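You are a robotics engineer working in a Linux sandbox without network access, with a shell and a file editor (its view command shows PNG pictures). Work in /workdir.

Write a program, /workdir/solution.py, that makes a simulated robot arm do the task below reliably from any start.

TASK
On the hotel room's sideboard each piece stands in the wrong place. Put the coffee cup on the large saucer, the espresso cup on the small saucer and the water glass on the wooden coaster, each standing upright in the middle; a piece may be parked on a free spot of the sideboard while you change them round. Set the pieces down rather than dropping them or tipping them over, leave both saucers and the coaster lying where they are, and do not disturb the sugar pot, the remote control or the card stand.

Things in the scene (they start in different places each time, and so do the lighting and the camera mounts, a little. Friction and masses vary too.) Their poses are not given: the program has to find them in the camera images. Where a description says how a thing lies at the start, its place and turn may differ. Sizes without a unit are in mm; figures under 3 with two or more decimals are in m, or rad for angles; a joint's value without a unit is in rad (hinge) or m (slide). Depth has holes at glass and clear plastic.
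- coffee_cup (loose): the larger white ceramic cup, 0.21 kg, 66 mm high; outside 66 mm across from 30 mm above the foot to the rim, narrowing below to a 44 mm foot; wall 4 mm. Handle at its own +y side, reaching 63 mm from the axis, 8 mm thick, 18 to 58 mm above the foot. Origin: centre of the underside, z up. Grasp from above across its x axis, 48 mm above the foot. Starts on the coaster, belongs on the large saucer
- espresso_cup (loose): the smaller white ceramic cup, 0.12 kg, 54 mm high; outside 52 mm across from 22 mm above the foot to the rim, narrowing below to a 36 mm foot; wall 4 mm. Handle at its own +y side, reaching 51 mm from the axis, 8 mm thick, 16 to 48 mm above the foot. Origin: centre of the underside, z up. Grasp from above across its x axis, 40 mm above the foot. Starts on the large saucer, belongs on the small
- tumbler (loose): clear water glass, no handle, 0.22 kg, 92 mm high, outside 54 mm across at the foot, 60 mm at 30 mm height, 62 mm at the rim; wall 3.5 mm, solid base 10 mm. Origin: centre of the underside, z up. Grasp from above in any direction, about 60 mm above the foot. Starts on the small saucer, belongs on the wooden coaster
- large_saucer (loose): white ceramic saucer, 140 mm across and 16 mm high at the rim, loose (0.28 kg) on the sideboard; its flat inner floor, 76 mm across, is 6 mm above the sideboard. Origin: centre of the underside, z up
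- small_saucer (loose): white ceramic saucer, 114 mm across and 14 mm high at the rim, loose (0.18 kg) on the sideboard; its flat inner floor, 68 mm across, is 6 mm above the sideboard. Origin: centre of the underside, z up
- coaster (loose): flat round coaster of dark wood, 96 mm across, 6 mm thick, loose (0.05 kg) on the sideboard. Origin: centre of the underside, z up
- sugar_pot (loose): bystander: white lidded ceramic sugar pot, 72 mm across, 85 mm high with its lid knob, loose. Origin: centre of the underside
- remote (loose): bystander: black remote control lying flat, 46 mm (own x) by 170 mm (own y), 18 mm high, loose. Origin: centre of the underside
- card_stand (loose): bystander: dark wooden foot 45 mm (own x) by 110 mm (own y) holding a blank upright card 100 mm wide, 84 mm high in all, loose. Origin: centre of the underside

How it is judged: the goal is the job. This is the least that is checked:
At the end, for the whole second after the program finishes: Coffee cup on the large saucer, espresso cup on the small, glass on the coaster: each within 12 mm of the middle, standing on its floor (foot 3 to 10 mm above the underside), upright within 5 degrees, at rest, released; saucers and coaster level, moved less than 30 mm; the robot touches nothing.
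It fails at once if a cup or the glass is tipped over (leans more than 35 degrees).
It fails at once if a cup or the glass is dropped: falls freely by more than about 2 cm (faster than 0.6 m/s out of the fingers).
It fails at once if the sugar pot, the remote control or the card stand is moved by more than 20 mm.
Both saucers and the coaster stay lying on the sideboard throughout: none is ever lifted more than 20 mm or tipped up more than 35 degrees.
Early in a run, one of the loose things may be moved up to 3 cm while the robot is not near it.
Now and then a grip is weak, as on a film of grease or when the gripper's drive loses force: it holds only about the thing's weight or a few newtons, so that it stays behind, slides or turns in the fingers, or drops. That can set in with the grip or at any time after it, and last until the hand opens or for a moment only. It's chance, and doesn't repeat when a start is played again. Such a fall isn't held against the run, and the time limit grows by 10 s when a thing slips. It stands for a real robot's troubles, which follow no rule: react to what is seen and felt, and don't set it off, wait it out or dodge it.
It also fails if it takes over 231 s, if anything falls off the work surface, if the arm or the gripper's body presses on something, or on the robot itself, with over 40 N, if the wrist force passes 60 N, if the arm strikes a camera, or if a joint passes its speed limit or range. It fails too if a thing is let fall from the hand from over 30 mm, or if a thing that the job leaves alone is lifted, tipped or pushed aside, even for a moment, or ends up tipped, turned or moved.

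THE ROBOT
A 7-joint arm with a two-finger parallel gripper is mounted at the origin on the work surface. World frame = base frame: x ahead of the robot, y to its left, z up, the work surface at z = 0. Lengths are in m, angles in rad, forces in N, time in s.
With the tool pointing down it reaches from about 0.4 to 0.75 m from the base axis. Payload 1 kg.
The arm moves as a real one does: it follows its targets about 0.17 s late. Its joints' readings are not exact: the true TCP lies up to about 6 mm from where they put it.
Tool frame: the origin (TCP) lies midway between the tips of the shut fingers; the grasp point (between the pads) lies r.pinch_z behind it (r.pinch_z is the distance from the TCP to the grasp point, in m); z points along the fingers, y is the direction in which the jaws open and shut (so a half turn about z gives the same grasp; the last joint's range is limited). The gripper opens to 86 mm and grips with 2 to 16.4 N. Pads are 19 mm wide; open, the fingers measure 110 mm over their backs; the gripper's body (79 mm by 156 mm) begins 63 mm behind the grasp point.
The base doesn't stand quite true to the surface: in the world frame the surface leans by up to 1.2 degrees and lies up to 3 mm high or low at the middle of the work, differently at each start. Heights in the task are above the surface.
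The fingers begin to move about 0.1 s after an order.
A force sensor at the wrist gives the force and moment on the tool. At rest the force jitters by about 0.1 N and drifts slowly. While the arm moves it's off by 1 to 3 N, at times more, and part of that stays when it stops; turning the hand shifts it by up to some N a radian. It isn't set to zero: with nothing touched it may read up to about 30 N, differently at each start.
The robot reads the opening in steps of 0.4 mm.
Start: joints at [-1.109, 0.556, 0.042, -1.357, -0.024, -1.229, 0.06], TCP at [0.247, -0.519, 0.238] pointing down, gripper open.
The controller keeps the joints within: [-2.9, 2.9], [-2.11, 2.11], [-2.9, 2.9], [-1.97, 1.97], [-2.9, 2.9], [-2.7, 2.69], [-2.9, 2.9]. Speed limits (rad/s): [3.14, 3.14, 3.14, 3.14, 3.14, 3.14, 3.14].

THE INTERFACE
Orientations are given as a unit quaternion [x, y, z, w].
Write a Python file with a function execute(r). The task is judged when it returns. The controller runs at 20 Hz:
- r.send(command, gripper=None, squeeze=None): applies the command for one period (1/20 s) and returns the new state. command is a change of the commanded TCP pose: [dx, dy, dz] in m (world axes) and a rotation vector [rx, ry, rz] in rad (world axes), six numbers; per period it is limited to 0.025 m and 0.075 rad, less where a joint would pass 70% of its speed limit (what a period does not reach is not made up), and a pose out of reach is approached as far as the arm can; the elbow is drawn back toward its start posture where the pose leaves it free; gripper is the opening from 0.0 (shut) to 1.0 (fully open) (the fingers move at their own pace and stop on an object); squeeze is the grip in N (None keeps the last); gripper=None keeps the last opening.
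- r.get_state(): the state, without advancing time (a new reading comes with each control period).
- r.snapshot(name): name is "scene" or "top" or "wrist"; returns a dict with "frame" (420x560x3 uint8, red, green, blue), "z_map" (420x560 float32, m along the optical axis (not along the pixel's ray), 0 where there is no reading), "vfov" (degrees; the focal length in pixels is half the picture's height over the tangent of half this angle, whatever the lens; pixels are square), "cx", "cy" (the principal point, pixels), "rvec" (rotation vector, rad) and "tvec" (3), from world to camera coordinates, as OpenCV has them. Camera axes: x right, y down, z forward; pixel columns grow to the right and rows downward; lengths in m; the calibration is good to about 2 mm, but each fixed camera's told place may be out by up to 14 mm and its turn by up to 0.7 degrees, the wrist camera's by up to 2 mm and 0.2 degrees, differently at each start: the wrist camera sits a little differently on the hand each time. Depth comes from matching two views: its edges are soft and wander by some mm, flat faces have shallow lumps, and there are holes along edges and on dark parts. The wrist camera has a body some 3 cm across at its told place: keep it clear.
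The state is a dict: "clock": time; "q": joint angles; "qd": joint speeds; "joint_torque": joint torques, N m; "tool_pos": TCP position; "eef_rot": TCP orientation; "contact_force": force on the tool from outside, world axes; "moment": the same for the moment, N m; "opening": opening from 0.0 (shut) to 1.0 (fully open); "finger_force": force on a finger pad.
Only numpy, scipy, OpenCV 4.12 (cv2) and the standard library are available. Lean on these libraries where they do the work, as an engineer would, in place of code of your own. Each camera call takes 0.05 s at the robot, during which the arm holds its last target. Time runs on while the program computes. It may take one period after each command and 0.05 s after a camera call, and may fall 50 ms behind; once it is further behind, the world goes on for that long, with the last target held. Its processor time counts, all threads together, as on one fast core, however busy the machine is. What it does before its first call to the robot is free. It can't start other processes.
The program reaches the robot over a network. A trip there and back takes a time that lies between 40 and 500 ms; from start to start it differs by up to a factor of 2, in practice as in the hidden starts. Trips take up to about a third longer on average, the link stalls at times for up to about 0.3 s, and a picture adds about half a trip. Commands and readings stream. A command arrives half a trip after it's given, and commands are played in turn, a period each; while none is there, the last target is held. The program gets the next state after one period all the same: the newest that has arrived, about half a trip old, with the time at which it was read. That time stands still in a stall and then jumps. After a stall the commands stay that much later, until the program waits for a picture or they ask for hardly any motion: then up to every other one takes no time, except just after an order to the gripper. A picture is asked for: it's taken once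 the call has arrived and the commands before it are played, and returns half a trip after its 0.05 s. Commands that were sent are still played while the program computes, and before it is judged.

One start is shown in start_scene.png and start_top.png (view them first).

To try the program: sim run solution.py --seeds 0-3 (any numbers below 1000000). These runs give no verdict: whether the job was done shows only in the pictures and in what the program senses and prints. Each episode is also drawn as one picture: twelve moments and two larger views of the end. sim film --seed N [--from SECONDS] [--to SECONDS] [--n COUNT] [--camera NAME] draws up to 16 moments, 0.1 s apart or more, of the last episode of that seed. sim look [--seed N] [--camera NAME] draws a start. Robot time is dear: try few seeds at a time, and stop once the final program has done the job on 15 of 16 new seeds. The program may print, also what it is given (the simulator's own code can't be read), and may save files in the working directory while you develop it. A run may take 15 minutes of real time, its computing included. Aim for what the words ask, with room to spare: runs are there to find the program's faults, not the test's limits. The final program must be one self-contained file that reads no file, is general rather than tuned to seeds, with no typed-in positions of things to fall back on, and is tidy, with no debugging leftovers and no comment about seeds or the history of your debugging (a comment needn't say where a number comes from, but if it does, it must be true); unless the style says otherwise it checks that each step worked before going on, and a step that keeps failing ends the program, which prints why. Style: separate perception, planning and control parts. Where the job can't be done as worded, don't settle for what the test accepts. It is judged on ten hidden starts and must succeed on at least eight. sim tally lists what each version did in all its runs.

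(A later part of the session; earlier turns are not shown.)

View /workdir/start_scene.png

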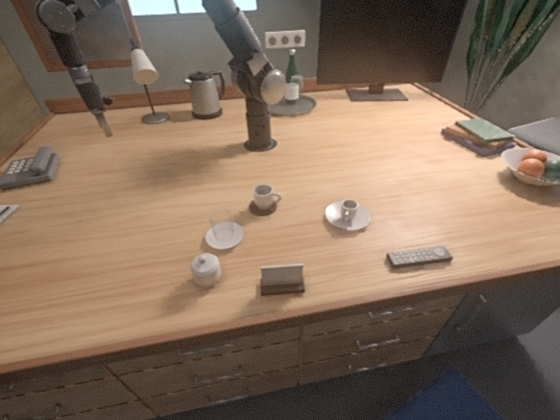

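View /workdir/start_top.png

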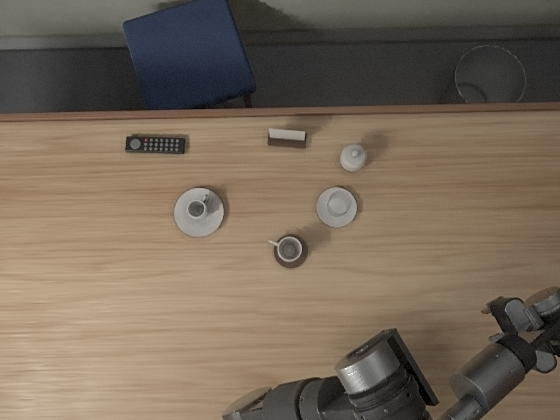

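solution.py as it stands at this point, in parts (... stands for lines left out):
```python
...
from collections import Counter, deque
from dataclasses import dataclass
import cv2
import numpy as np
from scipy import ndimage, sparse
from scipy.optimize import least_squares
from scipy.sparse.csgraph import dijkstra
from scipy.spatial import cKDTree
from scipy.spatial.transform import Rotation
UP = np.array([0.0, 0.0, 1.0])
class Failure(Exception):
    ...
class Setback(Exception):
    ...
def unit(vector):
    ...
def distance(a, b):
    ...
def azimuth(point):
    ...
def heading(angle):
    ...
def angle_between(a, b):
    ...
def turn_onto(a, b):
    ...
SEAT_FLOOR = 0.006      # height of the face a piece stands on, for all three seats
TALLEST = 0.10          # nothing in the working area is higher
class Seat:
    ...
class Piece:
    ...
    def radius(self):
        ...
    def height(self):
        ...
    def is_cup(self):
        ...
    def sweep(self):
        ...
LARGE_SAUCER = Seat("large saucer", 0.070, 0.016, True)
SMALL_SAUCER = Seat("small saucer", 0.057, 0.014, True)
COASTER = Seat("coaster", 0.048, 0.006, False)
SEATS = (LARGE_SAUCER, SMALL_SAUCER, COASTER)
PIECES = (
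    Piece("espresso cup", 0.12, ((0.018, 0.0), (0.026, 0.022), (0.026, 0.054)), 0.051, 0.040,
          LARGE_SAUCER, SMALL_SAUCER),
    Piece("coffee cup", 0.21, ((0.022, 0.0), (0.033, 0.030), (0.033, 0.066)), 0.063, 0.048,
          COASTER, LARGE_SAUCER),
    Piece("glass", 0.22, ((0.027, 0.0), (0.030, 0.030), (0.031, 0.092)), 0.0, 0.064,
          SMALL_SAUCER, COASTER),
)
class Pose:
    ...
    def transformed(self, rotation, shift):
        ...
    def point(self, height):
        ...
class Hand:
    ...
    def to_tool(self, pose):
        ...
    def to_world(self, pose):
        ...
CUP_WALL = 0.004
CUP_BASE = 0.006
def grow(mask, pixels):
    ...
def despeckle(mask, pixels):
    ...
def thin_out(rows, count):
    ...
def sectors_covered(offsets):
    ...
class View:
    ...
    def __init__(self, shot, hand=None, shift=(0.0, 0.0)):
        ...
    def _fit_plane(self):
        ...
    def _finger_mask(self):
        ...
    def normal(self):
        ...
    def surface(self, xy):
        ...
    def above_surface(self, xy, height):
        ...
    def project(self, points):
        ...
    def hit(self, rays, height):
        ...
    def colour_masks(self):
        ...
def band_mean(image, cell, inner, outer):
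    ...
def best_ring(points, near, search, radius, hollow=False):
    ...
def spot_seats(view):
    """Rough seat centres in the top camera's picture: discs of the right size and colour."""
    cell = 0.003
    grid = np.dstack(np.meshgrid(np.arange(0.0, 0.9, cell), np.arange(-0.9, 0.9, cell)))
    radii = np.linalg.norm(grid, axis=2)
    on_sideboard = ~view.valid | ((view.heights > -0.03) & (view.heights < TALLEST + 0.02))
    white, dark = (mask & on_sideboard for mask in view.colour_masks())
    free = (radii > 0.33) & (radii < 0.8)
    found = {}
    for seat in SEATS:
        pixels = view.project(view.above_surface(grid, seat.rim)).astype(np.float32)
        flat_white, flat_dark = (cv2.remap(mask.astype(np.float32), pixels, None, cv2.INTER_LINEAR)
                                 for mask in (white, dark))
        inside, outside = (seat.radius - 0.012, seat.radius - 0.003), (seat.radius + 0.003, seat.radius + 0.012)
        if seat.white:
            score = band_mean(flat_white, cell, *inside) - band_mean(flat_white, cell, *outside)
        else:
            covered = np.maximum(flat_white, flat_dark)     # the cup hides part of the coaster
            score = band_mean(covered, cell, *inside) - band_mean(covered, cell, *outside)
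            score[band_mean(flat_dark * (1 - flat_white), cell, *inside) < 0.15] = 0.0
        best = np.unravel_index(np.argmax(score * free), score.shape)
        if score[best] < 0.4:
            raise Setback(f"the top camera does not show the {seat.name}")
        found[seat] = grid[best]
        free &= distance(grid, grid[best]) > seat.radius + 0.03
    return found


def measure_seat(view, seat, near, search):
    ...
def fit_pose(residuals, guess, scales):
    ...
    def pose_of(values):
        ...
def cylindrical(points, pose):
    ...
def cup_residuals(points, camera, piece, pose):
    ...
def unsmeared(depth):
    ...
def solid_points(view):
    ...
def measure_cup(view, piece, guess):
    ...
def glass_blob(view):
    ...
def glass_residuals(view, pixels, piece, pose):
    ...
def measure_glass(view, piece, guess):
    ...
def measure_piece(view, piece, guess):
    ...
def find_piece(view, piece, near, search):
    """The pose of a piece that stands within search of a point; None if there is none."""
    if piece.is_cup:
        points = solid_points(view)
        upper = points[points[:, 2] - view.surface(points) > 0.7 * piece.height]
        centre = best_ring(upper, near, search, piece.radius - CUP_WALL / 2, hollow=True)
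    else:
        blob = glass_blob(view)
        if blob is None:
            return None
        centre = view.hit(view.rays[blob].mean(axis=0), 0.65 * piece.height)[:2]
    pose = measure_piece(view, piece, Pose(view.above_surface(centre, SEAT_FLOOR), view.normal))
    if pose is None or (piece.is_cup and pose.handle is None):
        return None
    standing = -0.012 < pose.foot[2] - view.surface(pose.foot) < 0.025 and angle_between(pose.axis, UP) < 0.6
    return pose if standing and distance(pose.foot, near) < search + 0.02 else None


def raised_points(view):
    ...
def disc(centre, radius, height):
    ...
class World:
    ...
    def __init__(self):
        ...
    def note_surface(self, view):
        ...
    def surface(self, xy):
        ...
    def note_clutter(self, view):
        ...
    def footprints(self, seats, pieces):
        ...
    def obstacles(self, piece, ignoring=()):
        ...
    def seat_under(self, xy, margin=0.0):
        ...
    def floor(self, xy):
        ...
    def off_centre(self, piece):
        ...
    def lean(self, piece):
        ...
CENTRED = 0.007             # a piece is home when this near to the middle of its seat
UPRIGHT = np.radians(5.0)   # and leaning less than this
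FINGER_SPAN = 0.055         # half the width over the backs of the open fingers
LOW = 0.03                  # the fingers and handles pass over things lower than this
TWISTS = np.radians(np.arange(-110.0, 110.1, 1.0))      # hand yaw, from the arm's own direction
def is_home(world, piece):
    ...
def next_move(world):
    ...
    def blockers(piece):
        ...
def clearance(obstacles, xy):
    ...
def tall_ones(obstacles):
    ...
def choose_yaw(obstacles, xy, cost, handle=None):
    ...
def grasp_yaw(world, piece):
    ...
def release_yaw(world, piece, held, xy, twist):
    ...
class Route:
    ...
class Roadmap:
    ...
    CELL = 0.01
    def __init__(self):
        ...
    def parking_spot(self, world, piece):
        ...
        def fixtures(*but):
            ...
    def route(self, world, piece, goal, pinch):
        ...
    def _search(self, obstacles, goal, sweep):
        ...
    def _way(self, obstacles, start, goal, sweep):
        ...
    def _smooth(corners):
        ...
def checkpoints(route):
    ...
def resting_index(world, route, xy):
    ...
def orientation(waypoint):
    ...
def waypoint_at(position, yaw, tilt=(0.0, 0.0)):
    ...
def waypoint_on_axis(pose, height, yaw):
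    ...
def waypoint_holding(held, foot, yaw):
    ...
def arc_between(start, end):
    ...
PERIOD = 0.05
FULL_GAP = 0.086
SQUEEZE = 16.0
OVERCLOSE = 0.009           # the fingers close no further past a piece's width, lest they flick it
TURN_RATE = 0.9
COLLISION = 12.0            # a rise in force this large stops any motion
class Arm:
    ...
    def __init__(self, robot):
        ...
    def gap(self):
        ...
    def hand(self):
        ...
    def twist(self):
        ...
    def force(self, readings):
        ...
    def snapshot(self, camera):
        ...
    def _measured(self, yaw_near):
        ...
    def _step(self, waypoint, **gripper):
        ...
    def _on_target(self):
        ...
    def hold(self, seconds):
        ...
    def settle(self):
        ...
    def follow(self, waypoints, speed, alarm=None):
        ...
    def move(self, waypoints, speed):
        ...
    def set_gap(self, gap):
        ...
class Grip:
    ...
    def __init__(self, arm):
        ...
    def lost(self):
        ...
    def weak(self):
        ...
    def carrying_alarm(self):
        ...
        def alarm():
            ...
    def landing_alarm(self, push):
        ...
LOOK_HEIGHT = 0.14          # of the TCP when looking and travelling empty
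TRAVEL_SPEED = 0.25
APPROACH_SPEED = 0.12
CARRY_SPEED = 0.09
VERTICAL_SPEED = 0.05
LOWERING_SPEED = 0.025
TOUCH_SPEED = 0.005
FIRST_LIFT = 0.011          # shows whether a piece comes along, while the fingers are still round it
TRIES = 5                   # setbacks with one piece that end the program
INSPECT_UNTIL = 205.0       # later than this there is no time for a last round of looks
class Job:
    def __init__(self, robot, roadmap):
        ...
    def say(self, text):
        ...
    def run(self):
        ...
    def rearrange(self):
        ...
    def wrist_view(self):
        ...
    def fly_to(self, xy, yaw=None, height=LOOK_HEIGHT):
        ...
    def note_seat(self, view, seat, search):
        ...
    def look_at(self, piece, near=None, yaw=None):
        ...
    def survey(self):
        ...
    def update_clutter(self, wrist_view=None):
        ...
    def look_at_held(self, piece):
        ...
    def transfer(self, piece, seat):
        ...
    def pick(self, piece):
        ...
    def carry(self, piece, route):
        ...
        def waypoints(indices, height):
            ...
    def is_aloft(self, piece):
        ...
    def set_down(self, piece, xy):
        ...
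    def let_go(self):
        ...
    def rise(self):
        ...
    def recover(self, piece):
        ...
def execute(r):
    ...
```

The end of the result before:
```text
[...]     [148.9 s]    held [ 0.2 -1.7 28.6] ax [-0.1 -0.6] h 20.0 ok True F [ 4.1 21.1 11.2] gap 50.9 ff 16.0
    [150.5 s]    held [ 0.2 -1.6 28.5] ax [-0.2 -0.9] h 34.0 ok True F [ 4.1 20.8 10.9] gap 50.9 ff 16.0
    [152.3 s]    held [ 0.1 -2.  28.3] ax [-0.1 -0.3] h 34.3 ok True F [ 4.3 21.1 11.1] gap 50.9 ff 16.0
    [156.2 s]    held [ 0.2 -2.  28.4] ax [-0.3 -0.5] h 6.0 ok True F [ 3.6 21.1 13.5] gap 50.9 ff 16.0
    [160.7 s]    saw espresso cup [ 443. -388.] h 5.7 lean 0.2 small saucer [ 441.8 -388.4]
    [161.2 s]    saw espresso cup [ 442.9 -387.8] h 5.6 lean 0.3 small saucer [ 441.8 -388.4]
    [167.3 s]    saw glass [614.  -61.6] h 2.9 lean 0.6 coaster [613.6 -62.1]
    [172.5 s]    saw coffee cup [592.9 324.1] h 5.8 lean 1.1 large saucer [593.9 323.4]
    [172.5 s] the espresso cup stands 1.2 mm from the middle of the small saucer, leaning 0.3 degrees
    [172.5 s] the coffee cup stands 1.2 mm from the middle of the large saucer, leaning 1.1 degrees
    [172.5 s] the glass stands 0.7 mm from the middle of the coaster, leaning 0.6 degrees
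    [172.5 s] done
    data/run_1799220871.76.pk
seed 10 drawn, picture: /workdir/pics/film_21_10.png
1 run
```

```bash
cd /workdir; rm -f data/run_*; sed -n '/^# =* planning/,$p' solution.py | head -330; awk 'length>112{print FILENAME": "FNR}' solution.py
```

```bash
cd /workdir; sed -n '/^# =* the job/,$p' solution.py
```

```text
# ====================================================================== planning

CENTRED = 0.007             # a piece is home when this near to the middle of its seat
UPRIGHT = np.radians(5.0)   # and leaning less than this
FINGER_SPAN = 0.055         # half the width over the backs of the open fingers
LOW = 0.03                  # the fingers and handles pass over things lower than this
TWISTS = np.radians(np.arange(-110.0, 110.1, 1.0))      # hand yaw, from the arm's own direction


def is_home(world, piece):
    return world.off_centre(piece) <= CENTRED and world.lean(piece) <= UPRIGHT


def next_move(world):
    """(piece, seat) to move next, seat None for parking; None when all are home."""
    def blockers(piece):
        return [other for other in PIECES if other is not piece
                and distance(world.pieces[other].foot, world.seats[piece.home])
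                < piece.home.radius + other.radius + 0.005]

    waiting = [piece for piece in PIECES if not is_home(world, piece)]
    for piece in waiting:
        if not blockers(piece):
            return piece, piece.home
    in_the_way = [other for piece in waiting for other in blockers(piece)]
    return (min(in_the_way, key=PIECES.index), None) if waiting else None


def clearance(obstacles, xy):
    if not len(obstacles):
        return np.full(np.shape(xy)[:-1], np.inf)
    return cKDTree(obstacles[:, :2]).query(xy)[0]


def tall_ones(obstacles):
    return obstacles[obstacles[:, 2] > LOW]


def choose_yaw(obstacles, xy, cost, handle=None):
    """The hand's yaw at xy with the least cost, given room for the fingers and a held handle.

    cost holds a value for each of TWISTS; handle is the tip of the handle in the tool frame.
    """
    yaws = azimuth(xy) + TWISTS
    forward, sideways = heading(yaws), heading(yaws - np.pi / 2)
    tips = [(0.0, FINGER_SPAN), (0.0, -FINGER_SPAN)] + ([] if handle is None else [handle[:2]])
    tall = tall_ones(obstacles)
    room = np.min([clearance(tall, xy[:2] + x * forward + y * sideways) for x, y in tips], axis=0)
    return yaws[np.argmin(cost + 100 * np.clip(0.025 - room, 0.0, None))]


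def grasp_yaw(world, piece):
    """Jaws square to a cup's handle; for the glass, as little twist as there is room for."""
    pose = world.pieces[piece]
    cost = 0.2 * np.abs(TWISTS)
    if piece.is_cup:
        skew = np.abs((azimuth(pose.foot) + TWISTS - azimuth(pose.handle) + np.pi / 2) % np.pi - np.pi / 2)
        cost = np.where(skew < 0.6, cost + 2 * skew, np.inf)
    return choose_yaw(world.obstacles(piece), pose.foot, cost)


def release_yaw(world, piece, held, xy, twist):
    """Keep the hand's twist where there is room to."""
    handle = piece.handle_reach * held.handle if piece.is_cup else None
    return choose_yaw(world.obstacles(piece), xy, 0.5 * np.abs(TWISTS - twist), handle)


@dataclass(frozen=True)
class Route:
    points: np.ndarray      # (x, y) of the piece's foot
    height: float           # of the foot above the sideboard
    can_rest: np.ndarray    # for each point: the piece could be set down there


class Roadmap:
    """A grid over the part of the sideboard that the downward hand reaches."""

    CELL = 0.01

    def __init__(self):
        xy = np.mgrid[0.2:0.76:self.CELL, -0.7:0.7:self.CELL].reshape(2, -1).T
        radii = np.linalg.norm(xy, axis=1)
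        inside = (radii > 0.36) & (radii < 0.75)
        self.cells, self.radii = xy[inside], radii[inside]
        self.tree = cKDTree(self.cells)
        self.links = self.tree.query_pairs(2.3 * self.CELL, output_type="ndarray").T
        self.lengths = distance(*self.cells[self.links])

    def parking_spot(self, world, piece):
        """A roomy spot that makes the piece's trip short and is out of the others' way."""
        def fixtures(*but):
            return np.vstack([world.clutter, world.footprints([s for s in SEATS if s not in but], [])])

        room = clearance(world.obstacles(piece), self.cells)
        cost = 20 * np.clip(0.11 - room, 0.0, None)
        for end in (world.pieces[piece].foot[:2], world.seats[piece.home]):
            cost += self._search(fixtures(world.seat_under(end)), end, piece.sweep)[0]
        for other in PIECES:
            if other is not piece and not is_home(world, other):
                way = self._way(fixtures(other.start, other.home), world.pieces[other].foot[:2],
                                world.seats[other.home], other.sweep)
                cost += 10 * np.clip(0.15 - clearance(way, self.cells), 0.0, None)
        cost[(room < 0.09) | (self.radii < 0.44) | (self.radii > 0.68)] = np.inf
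        if not np.isfinite(cost.min()):
            raise Failure(f"there is no free spot to park the {piece.name} on")
        return self.cells[np.argmin(cost)]

    def route(self, world, piece, goal, pinch):
        """A low way round the other things; it is raised only where none is wide enough."""
        start = world.pieces[piece].foot[:2]
        ends = [world.seat_under(xy, piece.radius) for xy in (start, goal)]
        obstacles = world.obstacles(piece, ignoring=ends)
        points = self._way(obstacles, start, goal, piece.sweep)
        room = clearance(tall_ones(obstacles), points)

        # Just high enough for the fingertips to clear the piece should it slide out of them.
        height = max(piece.height - piece.grasp_height + pinch + 0.006, 0.034)
        if room.min() < piece.sweep + 0.004:
            height = TALLEST + 0.015
        can_rest = ((clearance(world.obstacles(piece), points) > piece.radius + 0.01)
                    & (room > max(piece.sweep, FINGER_SPAN) + 0.005))
        can_rest[[0, -1]] = True
        return Route(points, height, can_rest)

    def _search(self, obstacles, goal, sweep):
        """Every cell's cost and next cell towards goal; nearness to things and to the base costs extra."""
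        toll = (1 + 8 * np.clip(1 - (clearance(obstacles, self.cells) - sweep) / 0.05, 0.0, None) ** 2
                + 100 * (clearance(tall_ones(obstacles), self.cells) < sweep + 0.015)
                + 60 * np.clip(0.42 - self.radii, 0.0, None))
        graph = sparse.csr_matrix((self.lengths * toll[self.links].mean(axis=0), tuple(self.links)),
                                  shape=(len(self.cells),) * 2)
        return dijkstra(graph, directed=False, indices=self.tree.query(goal)[1], return_predecessors=True)

    def _way(self, obstacles, start, goal, sweep):
        following = self._search(obstacles, goal, sweep)[1]
        chain = [self.tree.query(start)[1]]
        while following[chain[-1]] >= 0:
            chain.append(following[chain[-1]])
        return self._smooth(np.vstack([start, self.cells[chain[1:-1]], goal]))

    @staticmethod
    def _smooth(corners):
        along = np.append(0.0, np.cumsum(distance(corners[1:], corners[:-1])))
        samples = np.linspace(0.0, along[-1], int(along[-1] / 0.005) + 2)
        points = np.column_stack([np.interp(samples, along, values) for values in corners.T])
        padded = np.pad(points, ((12, 12), (0, 0)), mode="reflect", reflect_type="odd")
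        return ndimage.gaussian_filter1d(padded, 3.0, axis=0)[12:-12]


def checkpoints(route):
    """Indices of the points at which to inspect the grip: before crossing a seat's rim, and the end."""
    last = len(route.points) - 1
    before_rim = np.flatnonzero(route.can_rest)[-2]
    return [before_rim, last] if 15 < before_rim < last - 5 else [last]


def resting_index(world, route, xy):
    """Index of the route's point that is nearest to xy and fit to set a piece down on."""
    gaps = distance(route.points, xy)
    seat = world.seat_under(xy)
    for end in (len(gaps) - 1, 0):
        if seat and seat is world.seat_under(route.points[end]):
            return end
    return np.argmin(np.where(route.can_rest, gaps, np.inf))


# A waypoint of the hand is (x, y, z, yaw, tilt about x, tilt about y).

def orientation(waypoint):
    return (Rotation.from_rotvec([waypoint[4], waypoint[5], 0.0])
            * Rotation.from_euler("xz", [np.pi, waypoint[3]]))


def waypoint_at(position, yaw, tilt=(0.0, 0.0)):
    return np.array([*position, yaw, *tilt])


def waypoint_on_axis(pose, height, yaw):
    """The TCP on a standing piece's axis; the hand leans only if the piece clearly does."""
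    tilt = turn_onto(UP, pose.axis).as_rotvec()[:2]
    if np.linalg.norm(tilt) > UPRIGHT:
        return waypoint_at(pose.point(height), yaw, tilt)
    return waypoint_at(pose.point(height), yaw)


def waypoint_holding(held, foot, yaw):
    """Where the hand must be for a piece, given in the tool frame, to be upright at foot."""
    waypoint = waypoint_at(foot, yaw)
    tilt = turn_onto(orientation(waypoint).apply(held.axis), UP).as_rotvec()[:2]
    size = np.linalg.norm(tilt)
    if size > UPRIGHT:
        waypoint[4:] = tilt * min(1.0, 0.4 / size)
    waypoint[:3] -= orientation(waypoint).apply(held.foot)
    return waypoint


def arc_between(start, end):
    """Waypoints that swing round the base, so that the hand does not cut in close to it."""
    waypoints = np.linspace(start, end, 20)
    radii = np.linspace(np.hypot(*start[:2]), np.hypot(*end[:2]), 20)
    waypoints[:, :2] = radii[:, None] * heading(np.linspace(azimuth(start), azimuth(end), 20))
    return waypoints


# ======================================================================= control

PERIOD = 0.05
FULL_GAP = 0.086
SQUEEZE = 16.0
OVERCLOSE = 0.009           # the fingers close no further past a piece's width, lest they flick it
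TURN_RATE = 0.9
COLLISION = 12.0            # a rise in force this large stops any motion


class Arm:
    """Streams motions to the robot, and keeps track of the pose commanded so far."""

    def __init__(self, robot):
        self.robot = robot
        self.state = robot.get_state()
        self.forces = deque([self.state["contact_force"]], maxlen=8)
        self.tare = self.force(1)       # the reading with nothing touched
        self.target = self._measured(azimuth(self.state["tool_pos"]))

    @property
    def gap(self):
        return self.state["opening"] * FULL_GAP

    @property
    def hand(self):
        return Hand(np.array(self.state["tool_pos"]), Rotation.from_quat(self.state["eef_rot"]), self.gap)

    @property
    def twist(self):
        return self.target[3] - azimuth(self.target)

    def force(self, readings):
        """The median of the latest force readings."""
        return np.median(list(self.forces)[-readings:], axis=0)

    def snapshot(self, camera):
        shot = self.robot.snapshot(camera)
        self.state = self.robot.get_state()
        return shot

    def _measured(self, yaw_near):
        hand = self.hand
        tilt = turn_onto(-UP, hand.rotation.apply(UP))
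        yaw = azimuth((tilt.inv() * hand.rotation).apply([1.0, 0.0, 0.0]))
        yaw = yaw_near + (yaw - yaw_near + np.pi) % (2 * np.pi) - np.pi
        return waypoint_at(hand.position, yaw, tilt.as_rotvec()[:2])

    def _step(self, waypoint, **gripper):
        turn = (orientation(waypoint) * orientation(self.target).inv()).as_rotvec()
        self.state = self.robot.send(np.append(waypoint[:3] - self.target[:3], turn), **gripper)
        self.forces.append(self.state["contact_force"])
        self.target = waypoint

    def _on_target(self):
        error = self._measured(self.target[3]) - self.target
        return np.linalg.norm(error[:3]) < 0.002 and np.linalg.norm(error[3:]) < 0.006

    def hold(self, seconds):
        for _ in range(round(seconds / PERIOD)):
            self._step(self.target)

    def settle(self):
        """Wait until the arm has stopped: on its target, or short of it for good."""
        calm = 0
        for step in range(60):
            self._step(self.target)
            calm = calm + 1 if np.abs(self.state["qd"]).max() < 0.025 else 0
            if calm >= 3 and (step >= 26 or self._on_target()):
                return

    def follow(self, waypoints, speed, alarm=None):
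        """Move smoothly through waypoints and settle; False if a collision or the alarm cut in."""
        path = np.vstack([self.target, waypoints])
        legs = np.diff(path, axis=0)
        times = np.append(0.0, np.cumsum(np.maximum(np.linalg.norm(legs[:, :3], axis=1) / speed,
                                                    np.linalg.norm(legs[:, 3:], axis=1) / TURN_RATE) + 1e-6))
        ramp = np.hanning(6 + int(45 * speed))
        pace = np.convolve(np.ones(int(np.ceil(times[-1] / PERIOD))), ramp[1:-1])
        limit = np.linalg.norm(self.force(5) - self.tare) + COLLISION
        finished = True
        for time in np.cumsum(pace) / pace.sum() * times[-1]:
            self._step(np.array([np.interp(time, times, values) for values in path.T]))
            if np.linalg.norm(self.force(2) - self.tare) > limit or (alarm and alarm()):
                finished = False
                break
        self.settle()
        return finished

    def move(self, waypoints, speed):
        """Move through free space and make up for whatever the controller left out."""
        goal = np.atleast_2d(waypoints)[-1]
        for _ in range(3):
            if not self.follow(waypoints, speed):
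                raise Setback("the hand met resistance on its way")
            if self._on_target():
                self.tare = self.force(5)
                return
            self.target, waypoints, speed = self._measured(goal[3]), goal, min(speed, 0.08)
        if np.linalg.norm(self.target[:3] - goal[:3]) > 0.006:
            raise Setback("the arm does not reach its goal")

    def set_gap(self, gap):
        """Order the fingers to a gap and wait until they are there or press on something."""
        closing = gap < self.gap
        self._step(self.target, gripper=float(np.clip(gap / FULL_GAP, 0.0, 1.0)), squeeze=SQUEEZE)
        gaps = deque(maxlen=4)
        for _ in range(40):
            self._step(self.target)
            gaps.append(self.gap)
            pressing = closing and self.state["finger_force"] > 0.5 and len(gaps) == 4 and np.ptp(gaps) < 0.0005
            if pressing or abs(self.gap - gap) < 0.002:
                return


class Grip:
    """What a fresh grip feels like, to tell when it changes."""

    def __init__(self, arm):
        self.arm = arm
        self.gap = arm.gap

    def lost(self):
        return self.arm.gap < self.gap - 0.004

    def weak(self):
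solution.py: 381
```

```text
# ======================================================================= the job

LOOK_HEIGHT = 0.14          # of the TCP when looking and travelling empty
TRAVEL_SPEED = 0.25
APPROACH_SPEED = 0.12
CARRY_SPEED = 0.09
VERTICAL_SPEED = 0.05
LOWERING_SPEED = 0.025
TOUCH_SPEED = 0.005
FIRST_LIFT = 0.011          # shows whether a piece comes along, while the fingers are still round it
TRIES = 5                   # setbacks with one piece that end the program
INSPECT_UNTIL = 205.0       # later than this there is no time for a last round of looks


class Job:
    def __init__(self, robot, roadmap):
        self.roadmap = roadmap
        self.pinch = robot.pinch_z
        self.arm = Arm(robot)
        self.world = World()
        self.top_shift = np.zeros(2)    # correction of the top camera's told place
        self.grip = None                # while a piece is in the fingers
        self.held = None                # that piece's Pose in the tool frame
        self.gripped = None             # the same at the moment it was gripped
        self.foot_error = 0.0           # how much too high its foot was seen while it still stood

    def say(self, text):
        print(f"[{self.arm.state['clock']:5.1f} s] {text}")

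    def run(self):
        self.survey()
        self.rearrange()
        if self.arm.state["clock"] < INSPECT_UNTIL:
            for piece in sorted(PIECES, key=lambda p: distance(self.world.pieces[p].foot, self.arm.target)):
                self.look_at(piece)
            self.rearrange()
        for piece in PIECES:
            self.say(f"the {piece.name} stands {1000 * self.world.off_centre(piece):.1f} mm from the middle"
                     f" of the {piece.home.name}, leaning {np.degrees(self.world.lean(piece)):.1f} degrees")

    def rearrange(self):
        setbacks = Counter()
        while move := next_move(self.world):
            piece, seat = move
            try:
                self.transfer(piece, seat)
            except Setback as setback:
                self.say(f"{piece.name}: {setback}")
                setbacks[piece] += 1
                if setbacks[piece] >= TRIES:
                    raise Failure(f"moving the {piece.name} keeps failing: {setback}") from None
                self.recover(piece)

    # ---------------------------------------------------------------- looking

    def wrist_view(self):
        view = View(self.arm.snapshot("wrist"), self.arm.hand)
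        self.world.note_surface(view)
        return view

    def fly_to(self, xy, yaw=None, height=LOOK_HEIGHT):
        """Bring the empty hand to where the camera sees xy clear of the fingers."""
        yaw = azimuth(xy) if yaw is None else yaw
        surface = self.world.surface(xy) if self.world.planes else 0.0
        goal = waypoint_at([*(xy[:2] - 0.015 * heading(yaw)), surface + height], yaw)
        if np.abs(goal - self.arm.target).max() > 0.008:
            self.arm.move(arc_between(self.arm.target, goal), TRAVEL_SPEED)

    def note_seat(self, view, seat, search):
        centre = measure_seat(view, seat, self.world.seats[seat], search)
        if centre is not None:
            self.world.seats[seat] = centre
        return centre is not None

    def look_at(self, piece, near=None, yaw=None):
        """Measure a standing piece and the seat under it, searching wider if need be."""
        near = self.world.pieces[piece].foot if near is None else near
        if yaw is None and distance(near, self.arm.target) < 0.03:
            yaw = self.arm.target[3]
        for height, search in ((LOOK_HEIGHT, 0.07), (LOOK_HEIGHT + 0.06, 0.12), (LOOK_HEIGHT + 0.13, 0.22)):
            self.fly_to(near, yaw, height)
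            view = self.wrist_view()
            pose = find_piece(view, piece, near, search)
            if pose:
                self.world.pieces[piece] = pose
                seat = self.world.seat_under(pose.foot, 0.03)
                if seat and not self.note_seat(view, seat, 0.06):
                    self.say(f"too little of the {seat.name} shows to measure it")
                return view
            yaw = None
        raise Failure(f"the {piece.name} is not to be found standing upright")

    def survey(self):
        """Find the seats from above, then measure each one and the piece on it from close by."""
        for attempt in range(TRIES):
            shot = self.arm.snapshot("top")
            try:
                rough = spot_seats(View(shot))
                break
            except Setback:
                if attempt == TRIES - 1:
                    raise
        self.world.seats = dict(rough)
        for piece in sorted(PIECES, key=lambda p: abs(azimuth(rough[p.start]) - azimuth(self.arm.target))):
            self.look_at(piece, rough[piece.start])
        self.top_shift = np.median([self.world.seats[seat] - rough[seat] for seat in SEATS], axis=0)
        self.world.note_clutter(View(shot, shift=self.top_shift))
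        self.update_clutter()

    def update_clutter(self, wrist_view=None):
        self.world.note_clutter(View(self.arm.snapshot("top"), shift=self.top_shift))
        if wrist_view:
            self.world.note_clutter(wrist_view)

    def look_at_held(self, piece):
        """Measure the piece in the fingers; returns the picture and whether the grip is sound."""
        view = self.wrist_view()
        expected = view.hand.to_world(self.held)
        if self.grip.lost():
            raise Setback("it has slipped out of the fingers")
        pose = measure_piece(view, piece, expected)
        self.world.pieces[piece] = pose or expected
        if pose is None:
            return view, False
        self.held = view.hand.to_tool(pose)
        slid = np.linalg.norm(self.held.point(piece.grasp_height) - self.gripped.point(piece.grasp_height))
        turned = angle_between(self.held.axis, self.gripped.axis)
        return view, slid < 0.005 and turned < np.radians(7.0) and not self.grip.weak()

    # --------------------------------------------------------------- handling

    def transfer(self, piece, seat):
        """Move a piece onto a seat, or park it if seat is None, and check the outcome."""
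        self.update_clutter(self.look_at(piece, yaw=grasp_yaw(self.world, piece)))
        goal = self.world.seats[seat] if seat else self.roadmap.parking_spot(self.world, piece)
        self.say(f"{piece.name} to {'the ' + seat.name if seat else 'a free spot'}")
        self.pick(piece)
        route = self.roadmap.route(self.world, piece, goal, self.pinch)
        stop, view = self.carry(piece, route)
        under = self.world.seat_under(stop)
        if under and distance(stop, self.world.seats[under]) < 0.02:
            self.note_seat(view, under, 0.04)
        arrived = distance(stop, goal) < 0.001
        if self.is_aloft(piece):
            self.set_down(piece, self.world.seats[seat] if seat and arrived else stop)
        self.let_go()
        if not arrived:
            raise Setback("the grip was not sound, so it was set down again")
        self.look_at(piece)
        if not (is_home(self.world, piece) if seat else distance(self.world.pieces[piece].foot, goal) < 0.03):
            raise Setback("it does not stand where it should")

    def pick(self, piece):
        """From above the piece: line up just over its rim, go down round it and grip."""
        yaw = grasp_yaw(self.world, piece)
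        hover = waypoint_on_axis(self.world.pieces[piece], piece.height + 0.014, yaw)
        overhead = np.array([*hover[:2], self.arm.target[2], *hover[3:]])
        self.arm.move([overhead, hover], APPROACH_SPEED)
        pose = measure_piece(self.wrist_view(), piece, self.world.pieces[piece])
        if pose is None or distance(pose.point(piece.height + 0.014), hover) > 0.015:
            raise Setback("it is not under the hand")
        self.world.pieces[piece] = pose

        before = self.arm.force(5)
        descent = [waypoint_on_axis(pose, height, yaw)
                   for height in (piece.height + 0.008, piece.grasp_height - self.pinch)]
        if not self.arm.follow(descent, VERTICAL_SPEED, lambda: self.arm.force(2)[2] - before[2] > 4.0):
            raise Setback("a finger struck something on the way down")
        self.arm.set_gap(2 * piece.radius - OVERCLOSE)
        if abs(self.arm.gap - 2 * piece.radius) > 0.004:
            raise Setback(f"the fingers closed to {1000 * self.arm.gap:.0f} mm")
        self.grip = Grip(self.arm)
        self.held = self.gripped = self.arm.hand.to_tool(pose)
        self.look_at_held(piece)
        self.gripped = self.held
        if self.grip.weak():
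            raise Setback("the grip is weak")
        foot = self.world.pieces[piece].foot
        error = foot[2] - self.world.floor(foot)
        self.foot_error = error if abs(error) < 0.008 and self.world.lean(piece) < UPRIGHT else 0.0

    def carry(self, piece, route):
        """Lift the piece and take it along the route, as far as the grip stays sound.

        Returns the point over which it is to be set down, and the picture taken there.
        """
        yaws = np.linspace(self.arm.target[3],
                           release_yaw(self.world, piece, self.held, route.points[-1], self.arm.twist),
                           len(route.points))

        def waypoints(indices, height):
            places = ((route.points[i], yaws[i]) for i in indices)
            return [waypoint_holding(self.held, np.append(xy, self.world.surface(xy) + height), yaw)
                    for xy, yaw in places]

        foot = self.world.pieces[piece].foot
        for height in (foot[2] - self.world.surface(foot) + FIRST_LIFT, route.height):
            self.arm.follow(waypoints([0], height), VERTICAL_SPEED, self.grip.weak)
            view, sound = self.look_at_held(piece)
            if not sound:
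                break
        index = 0
        for checkpoint in checkpoints(route):
            while sound and index < checkpoint:
                leg = waypoints(range(index + 1, checkpoint + 1), route.height)
                finished = self.arm.follow(leg, CARRY_SPEED, self.grip.carrying_alarm())
                index = checkpoint if finished else index + 1 + np.argmin(distance(leg, self.arm.target))
                view, sound = self.look_at_held(piece)

        rest = resting_index(self.world, route, route.points[index])
        if rest == index or not self.is_aloft(piece):
            return route.points[index], view
        foot = self.world.pieces[piece].foot
        step = 1 if rest > index else -1
        detour = waypoints(range(index, rest + step, step), foot[2] - view.surface(foot) + 0.005)
        self.arm.follow(detour, CARRY_SPEED / 2, self.grip.lost)
        return route.points[rest], self.look_at_held(piece)[0]

    def is_aloft(self, piece):
        foot = self.world.pieces[piece].foot
        return foot[2] - self.foot_error - self.world.floor(foot) > 0.002

    def set_down(self, piece, xy):
        """Lower the held piece, the last part in small steps, until it is felt to stand."""
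        floor, yaw = self.world.floor(xy) + self.foot_error, self.arm.target[3]
        touching = self.grip.landing_alarm(0.4 + 0.5 * 9.81 * piece.mass)
        pressing = self.grip.landing_alarm(4.0)
        for overtravel in (0.0005, 0.002, 0.0035, 0.005):
            level = self.world.pieces[piece].foot[2]
            over, near, down = (waypoint_holding(self.held, np.append(xy, z), yaw)
                                for z in (level, min(level, floor + 0.003), floor - overtravel))
            if level < floor + 0.003 or self.arm.follow([over, near], LOWERING_SPEED, pressing):
                self.arm.follow(down, TOUCH_SPEED, pressing)
                self.arm.hold(0.4)
            self.look_at_held(piece)
            self.arm.hold(0.15)
            gap = self.world.pieces[piece].foot[2] - floor
            if pressing() or (touching() and gap < 0.004):
                return
        if gap > 0.002:     # a grip too weak to press with leaves only the picture to go by
            raise Failure(f"the {piece.name} finds nothing to stand on")

    def let_go(self):
        """Open the fingers and rise clear of everything."""
        self.arm.set_gap(FULL_GAP)
        if self.arm.gap < FULL_GAP - 0.005:
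            raise Failure("the fingers do not open")
        self.grip = None
        self.rise()

    def rise(self):
        here = self.arm.target
        climb = self.world.surface(here) + LOOK_HEIGHT - here[2]
        if climb > 0.002:
            clear = here[:3] - climb * orientation(here).apply(UP)
            self.arm.move([waypoint_at(clear, here[3], here[4:]), waypoint_at(clear, here[3])], APPROACH_SPEED)

    def recover(self, piece):
        """After a setback: free the hand, and find out where the piece stands now."""
        near = self.arm.target[:2] if self.grip else None
        self.grip = None
        if self.arm.state["finger_force"] < 1.0:    # nothing is held, and opening here might push it over
            self.rise()
        self.let_go()
        self.look_at(piece, near)


def execute(r):
    roadmap = Roadmap()
    job = Job(r, roadmap)
    try:
        job.run()
    except (Failure, Setback) as reason:
        job.say(f"stopped, the job is not done: {reason}")
    else:
        job.say("done")
```

```bash
cd /workdir; python3 - <<'E'
s=open('solution.py').read()
def rep(a,b):
    global s
    assert s.count(a)==1,a
    s=s.replace(a,b)
rep('''    standing = -0.012 < pose.foot[2] - view.surface(pose.foot) < 0.025 and angle_between(pose.axis, UP) < 0.6
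''','''    level = pose.foot[2] - view.surface(pose.foot)
    standing = -0.012 < level < 0.025 and angle_between(pose.axis, UP) < 0.6
''')
rep('''        inside, outside = (seat.radius - 0.012, seat.radius - 0.003), (seat.radius + 0.003, seat.radius + 0.012)
''','''        inside = (seat.radius - 0.012, seat.radius - 0.003)
        outside = (seat.radius + 0.003, seat.radius + 0.012)
''')
rep('''        if self.arm.state["finger_force"] < 1.0:    # nothing is held, and opening here might push it over
            self.rise()
''','''        if self.arm.gap < 2 * piece.radius - 0.004 and self.arm.state["finger_force"] < 1.0:
            self.rise()     # nothing is held, and opening down here might push the piece over
''')
rep('''            if pressing or abs(self.gap - gap) < 0.002:''','''            if (closing and stopped) or abs(self.gap - gap) < 0.002:''')
rep('''pressing = closing and self.state["finger_force"] > 0.5''','''stopped = self.state["finger_force"] > 0.5''')
rep('''        """The TCP on a standing''' if False else '''    """The TCP on a standing piece's axis; the hand leans only if the piece clearly does."""''','''    """The TCP at a height on a standing piece's axis; the hand leans only if the piece clearly does."""''')
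open('solution.py','w').write(s)
E
awk 'length>112{print FNR}' solution.py; python3 -m pyflakes solution.py 2>/dev/null; sim run solution.py --seeds 100-107 > V1.txt; grep -v drawn V1.txt | grep -vE "(cup|glass) to (a|the) " | cut -c1-140
```

```text
382
seed 100: ran (139.95 s, 1.75 s of it while the program computed)
  peaks (forces smoothed over 0.04 s; joint_speed as a share of its limit): {'wrist_N': 8.07, 'joint_speed': 0.25}
  printed:
    [138.5 s] the espresso cup stands 1.3 mm from the middle of the small saucer, leaning 0.4 degrees
    [138.5 s] the coffee cup stands 0.5 mm from the middle of the large saucer, leaning 0.4 degrees
    [138.5 s] the glass stands 1.5 mm from the middle of the coaster, leaning 0.5 degrees
    [138.5 s] done
seed 101: ran (159.63 s, 1.88 s of it while the program computed)
  peaks (forces smoothed over 0.04 s; joint_speed as a share of its limit): {'wrist_N': 8.55, 'joint_speed': 0.28}
  printed:
    [ 28.2 s] espresso cup: the grip is weak
    [158.1 s] the espresso cup stands 0.9 mm from the middle of the small saucer, leaning 1.7 degrees
    [158.1 s] the coffee cup stands 1.8 mm from the middle of the large saucer, leaning 1.3 degrees
    [158.1 s] the glass stands 1.2 mm from the middle of the coaster, leaning 1.4 degrees
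    [158.1 s] done
seed 102: ran (142.82 s, 1.57 s of it while the program computed)
  peaks (forces smoothed over 0.04 s; joint_speed as a share of its limit): {'wrist_N': 6.82, 'joint_speed': 0.23}
  printed:
    [141.3 s] the espresso cup stands 2.0 mm from the middle of the small saucer, leaning 0.9 degrees
    [141.3 s] the coffee cup stands 1.7 mm from the middle of the large saucer, leaning 0.3 degrees
    [141.3 s] the glass stands 0.7 mm from the middle of the coaster, leaning 0.7 degrees
    [141.3 s] done
seed 103: ran (172.57 s, 1.81 s of it while the program computed)
  peaks (forces smoothed over 0.04 s; joint_speed as a share of its limit): {'wrist_N': 6.02, 'joint_speed': 0.27}
  printed:
    [171.0 s] the espresso cup stands 1.1 mm from the middle of the small saucer, leaning 0.9 degrees
    [171.0 s] the coffee cup stands 0.7 mm from the middle of the large saucer, leaning 0.9 degrees
    [171.0 s] the glass stands 1.2 mm from the middle of the coaster, leaning 0.8 degrees
    [171.0 s] done
seed 104: ran (139.7 s, 1.34 s of it while the program computed)
  peaks (forces smoothed over 0.04 s; joint_speed as a share of its limit): {'wrist_N': 6.34, 'joint_speed': 0.29}
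  printed:
    [138.2 s] the espresso cup stands 0.5 mm from the middle of the small saucer, leaning 1.1 degrees
    [138.2 s] the coffee cup stands 1.4 mm from the middle of the large saucer, leaning 0.3 degrees
    [138.2 s] the glass stands 0.9 mm from the middle of the coaster, leaning 0.4 degrees
    [138.2 s] done
seed 105: ran (147.42 s, 1.43 s of it while the program computed)
  peaks (forces smoothed over 0.04 s; joint_speed as a share of its limit): {'wrist_N': 7.28, 'joint_speed': 0.26}
  printed:
    [145.9 s] the espresso cup stands 0.2 mm from the middle of the small saucer, leaning 0.4 degrees
    [145.9 s] the coffee cup stands 1.2 mm from the middle of the large saucer, leaning 0.4 degrees
    [145.9 s] the glass stands 1.2 mm from the middle of the coaster, leaning 0.3 degrees
    [145.9 s] done
seed 106: ran (175.13 s, 1.88 s of it while the program computed)
  peaks (forces smoothed over 0.04 s; joint_speed as a share of its limit): {'wrist_N': 8.82, 'joint_speed': 0.26}
  printed:
    [ 55.5 s] coffee cup: the grip was not sound, so it was set down again
    [129.9 s] espresso cup: the grip was not sound, so it was set down again
    [173.6 s] the espresso cup stands 1.1 mm from the middle of the small saucer, leaning 1.6 degrees
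    [173.6 s] the coffee cup stands 2.6 mm from the middle of the large saucer, leaning 1.4 degrees
    [173.6 s] the glass stands 1.6 mm from the middle of the coaster, leaning 1.0 degrees
    [173.6 s] done
seed 107: ran (134.51 s, 1.7 s of it while the program computed)
  peaks (forces smoothed over 0.04 s; joint_speed as a share of its limit): {'wrist_N': 6.17, 'joint_speed': 0.25}
  printed:
    [133.1 s] the espresso cup stands 1.2 mm from the middle of the small saucer, leaning 0.3 degrees
    [133.1 s] the coffee cup stands 0.9 mm from the middle of the large saucer, leaning 0.4 degrees
    [133.1 s] the glass stands 0.3 mm from the middle of the coaster, leaning 0.3 degrees
    [133.1 s] done
8 run
```

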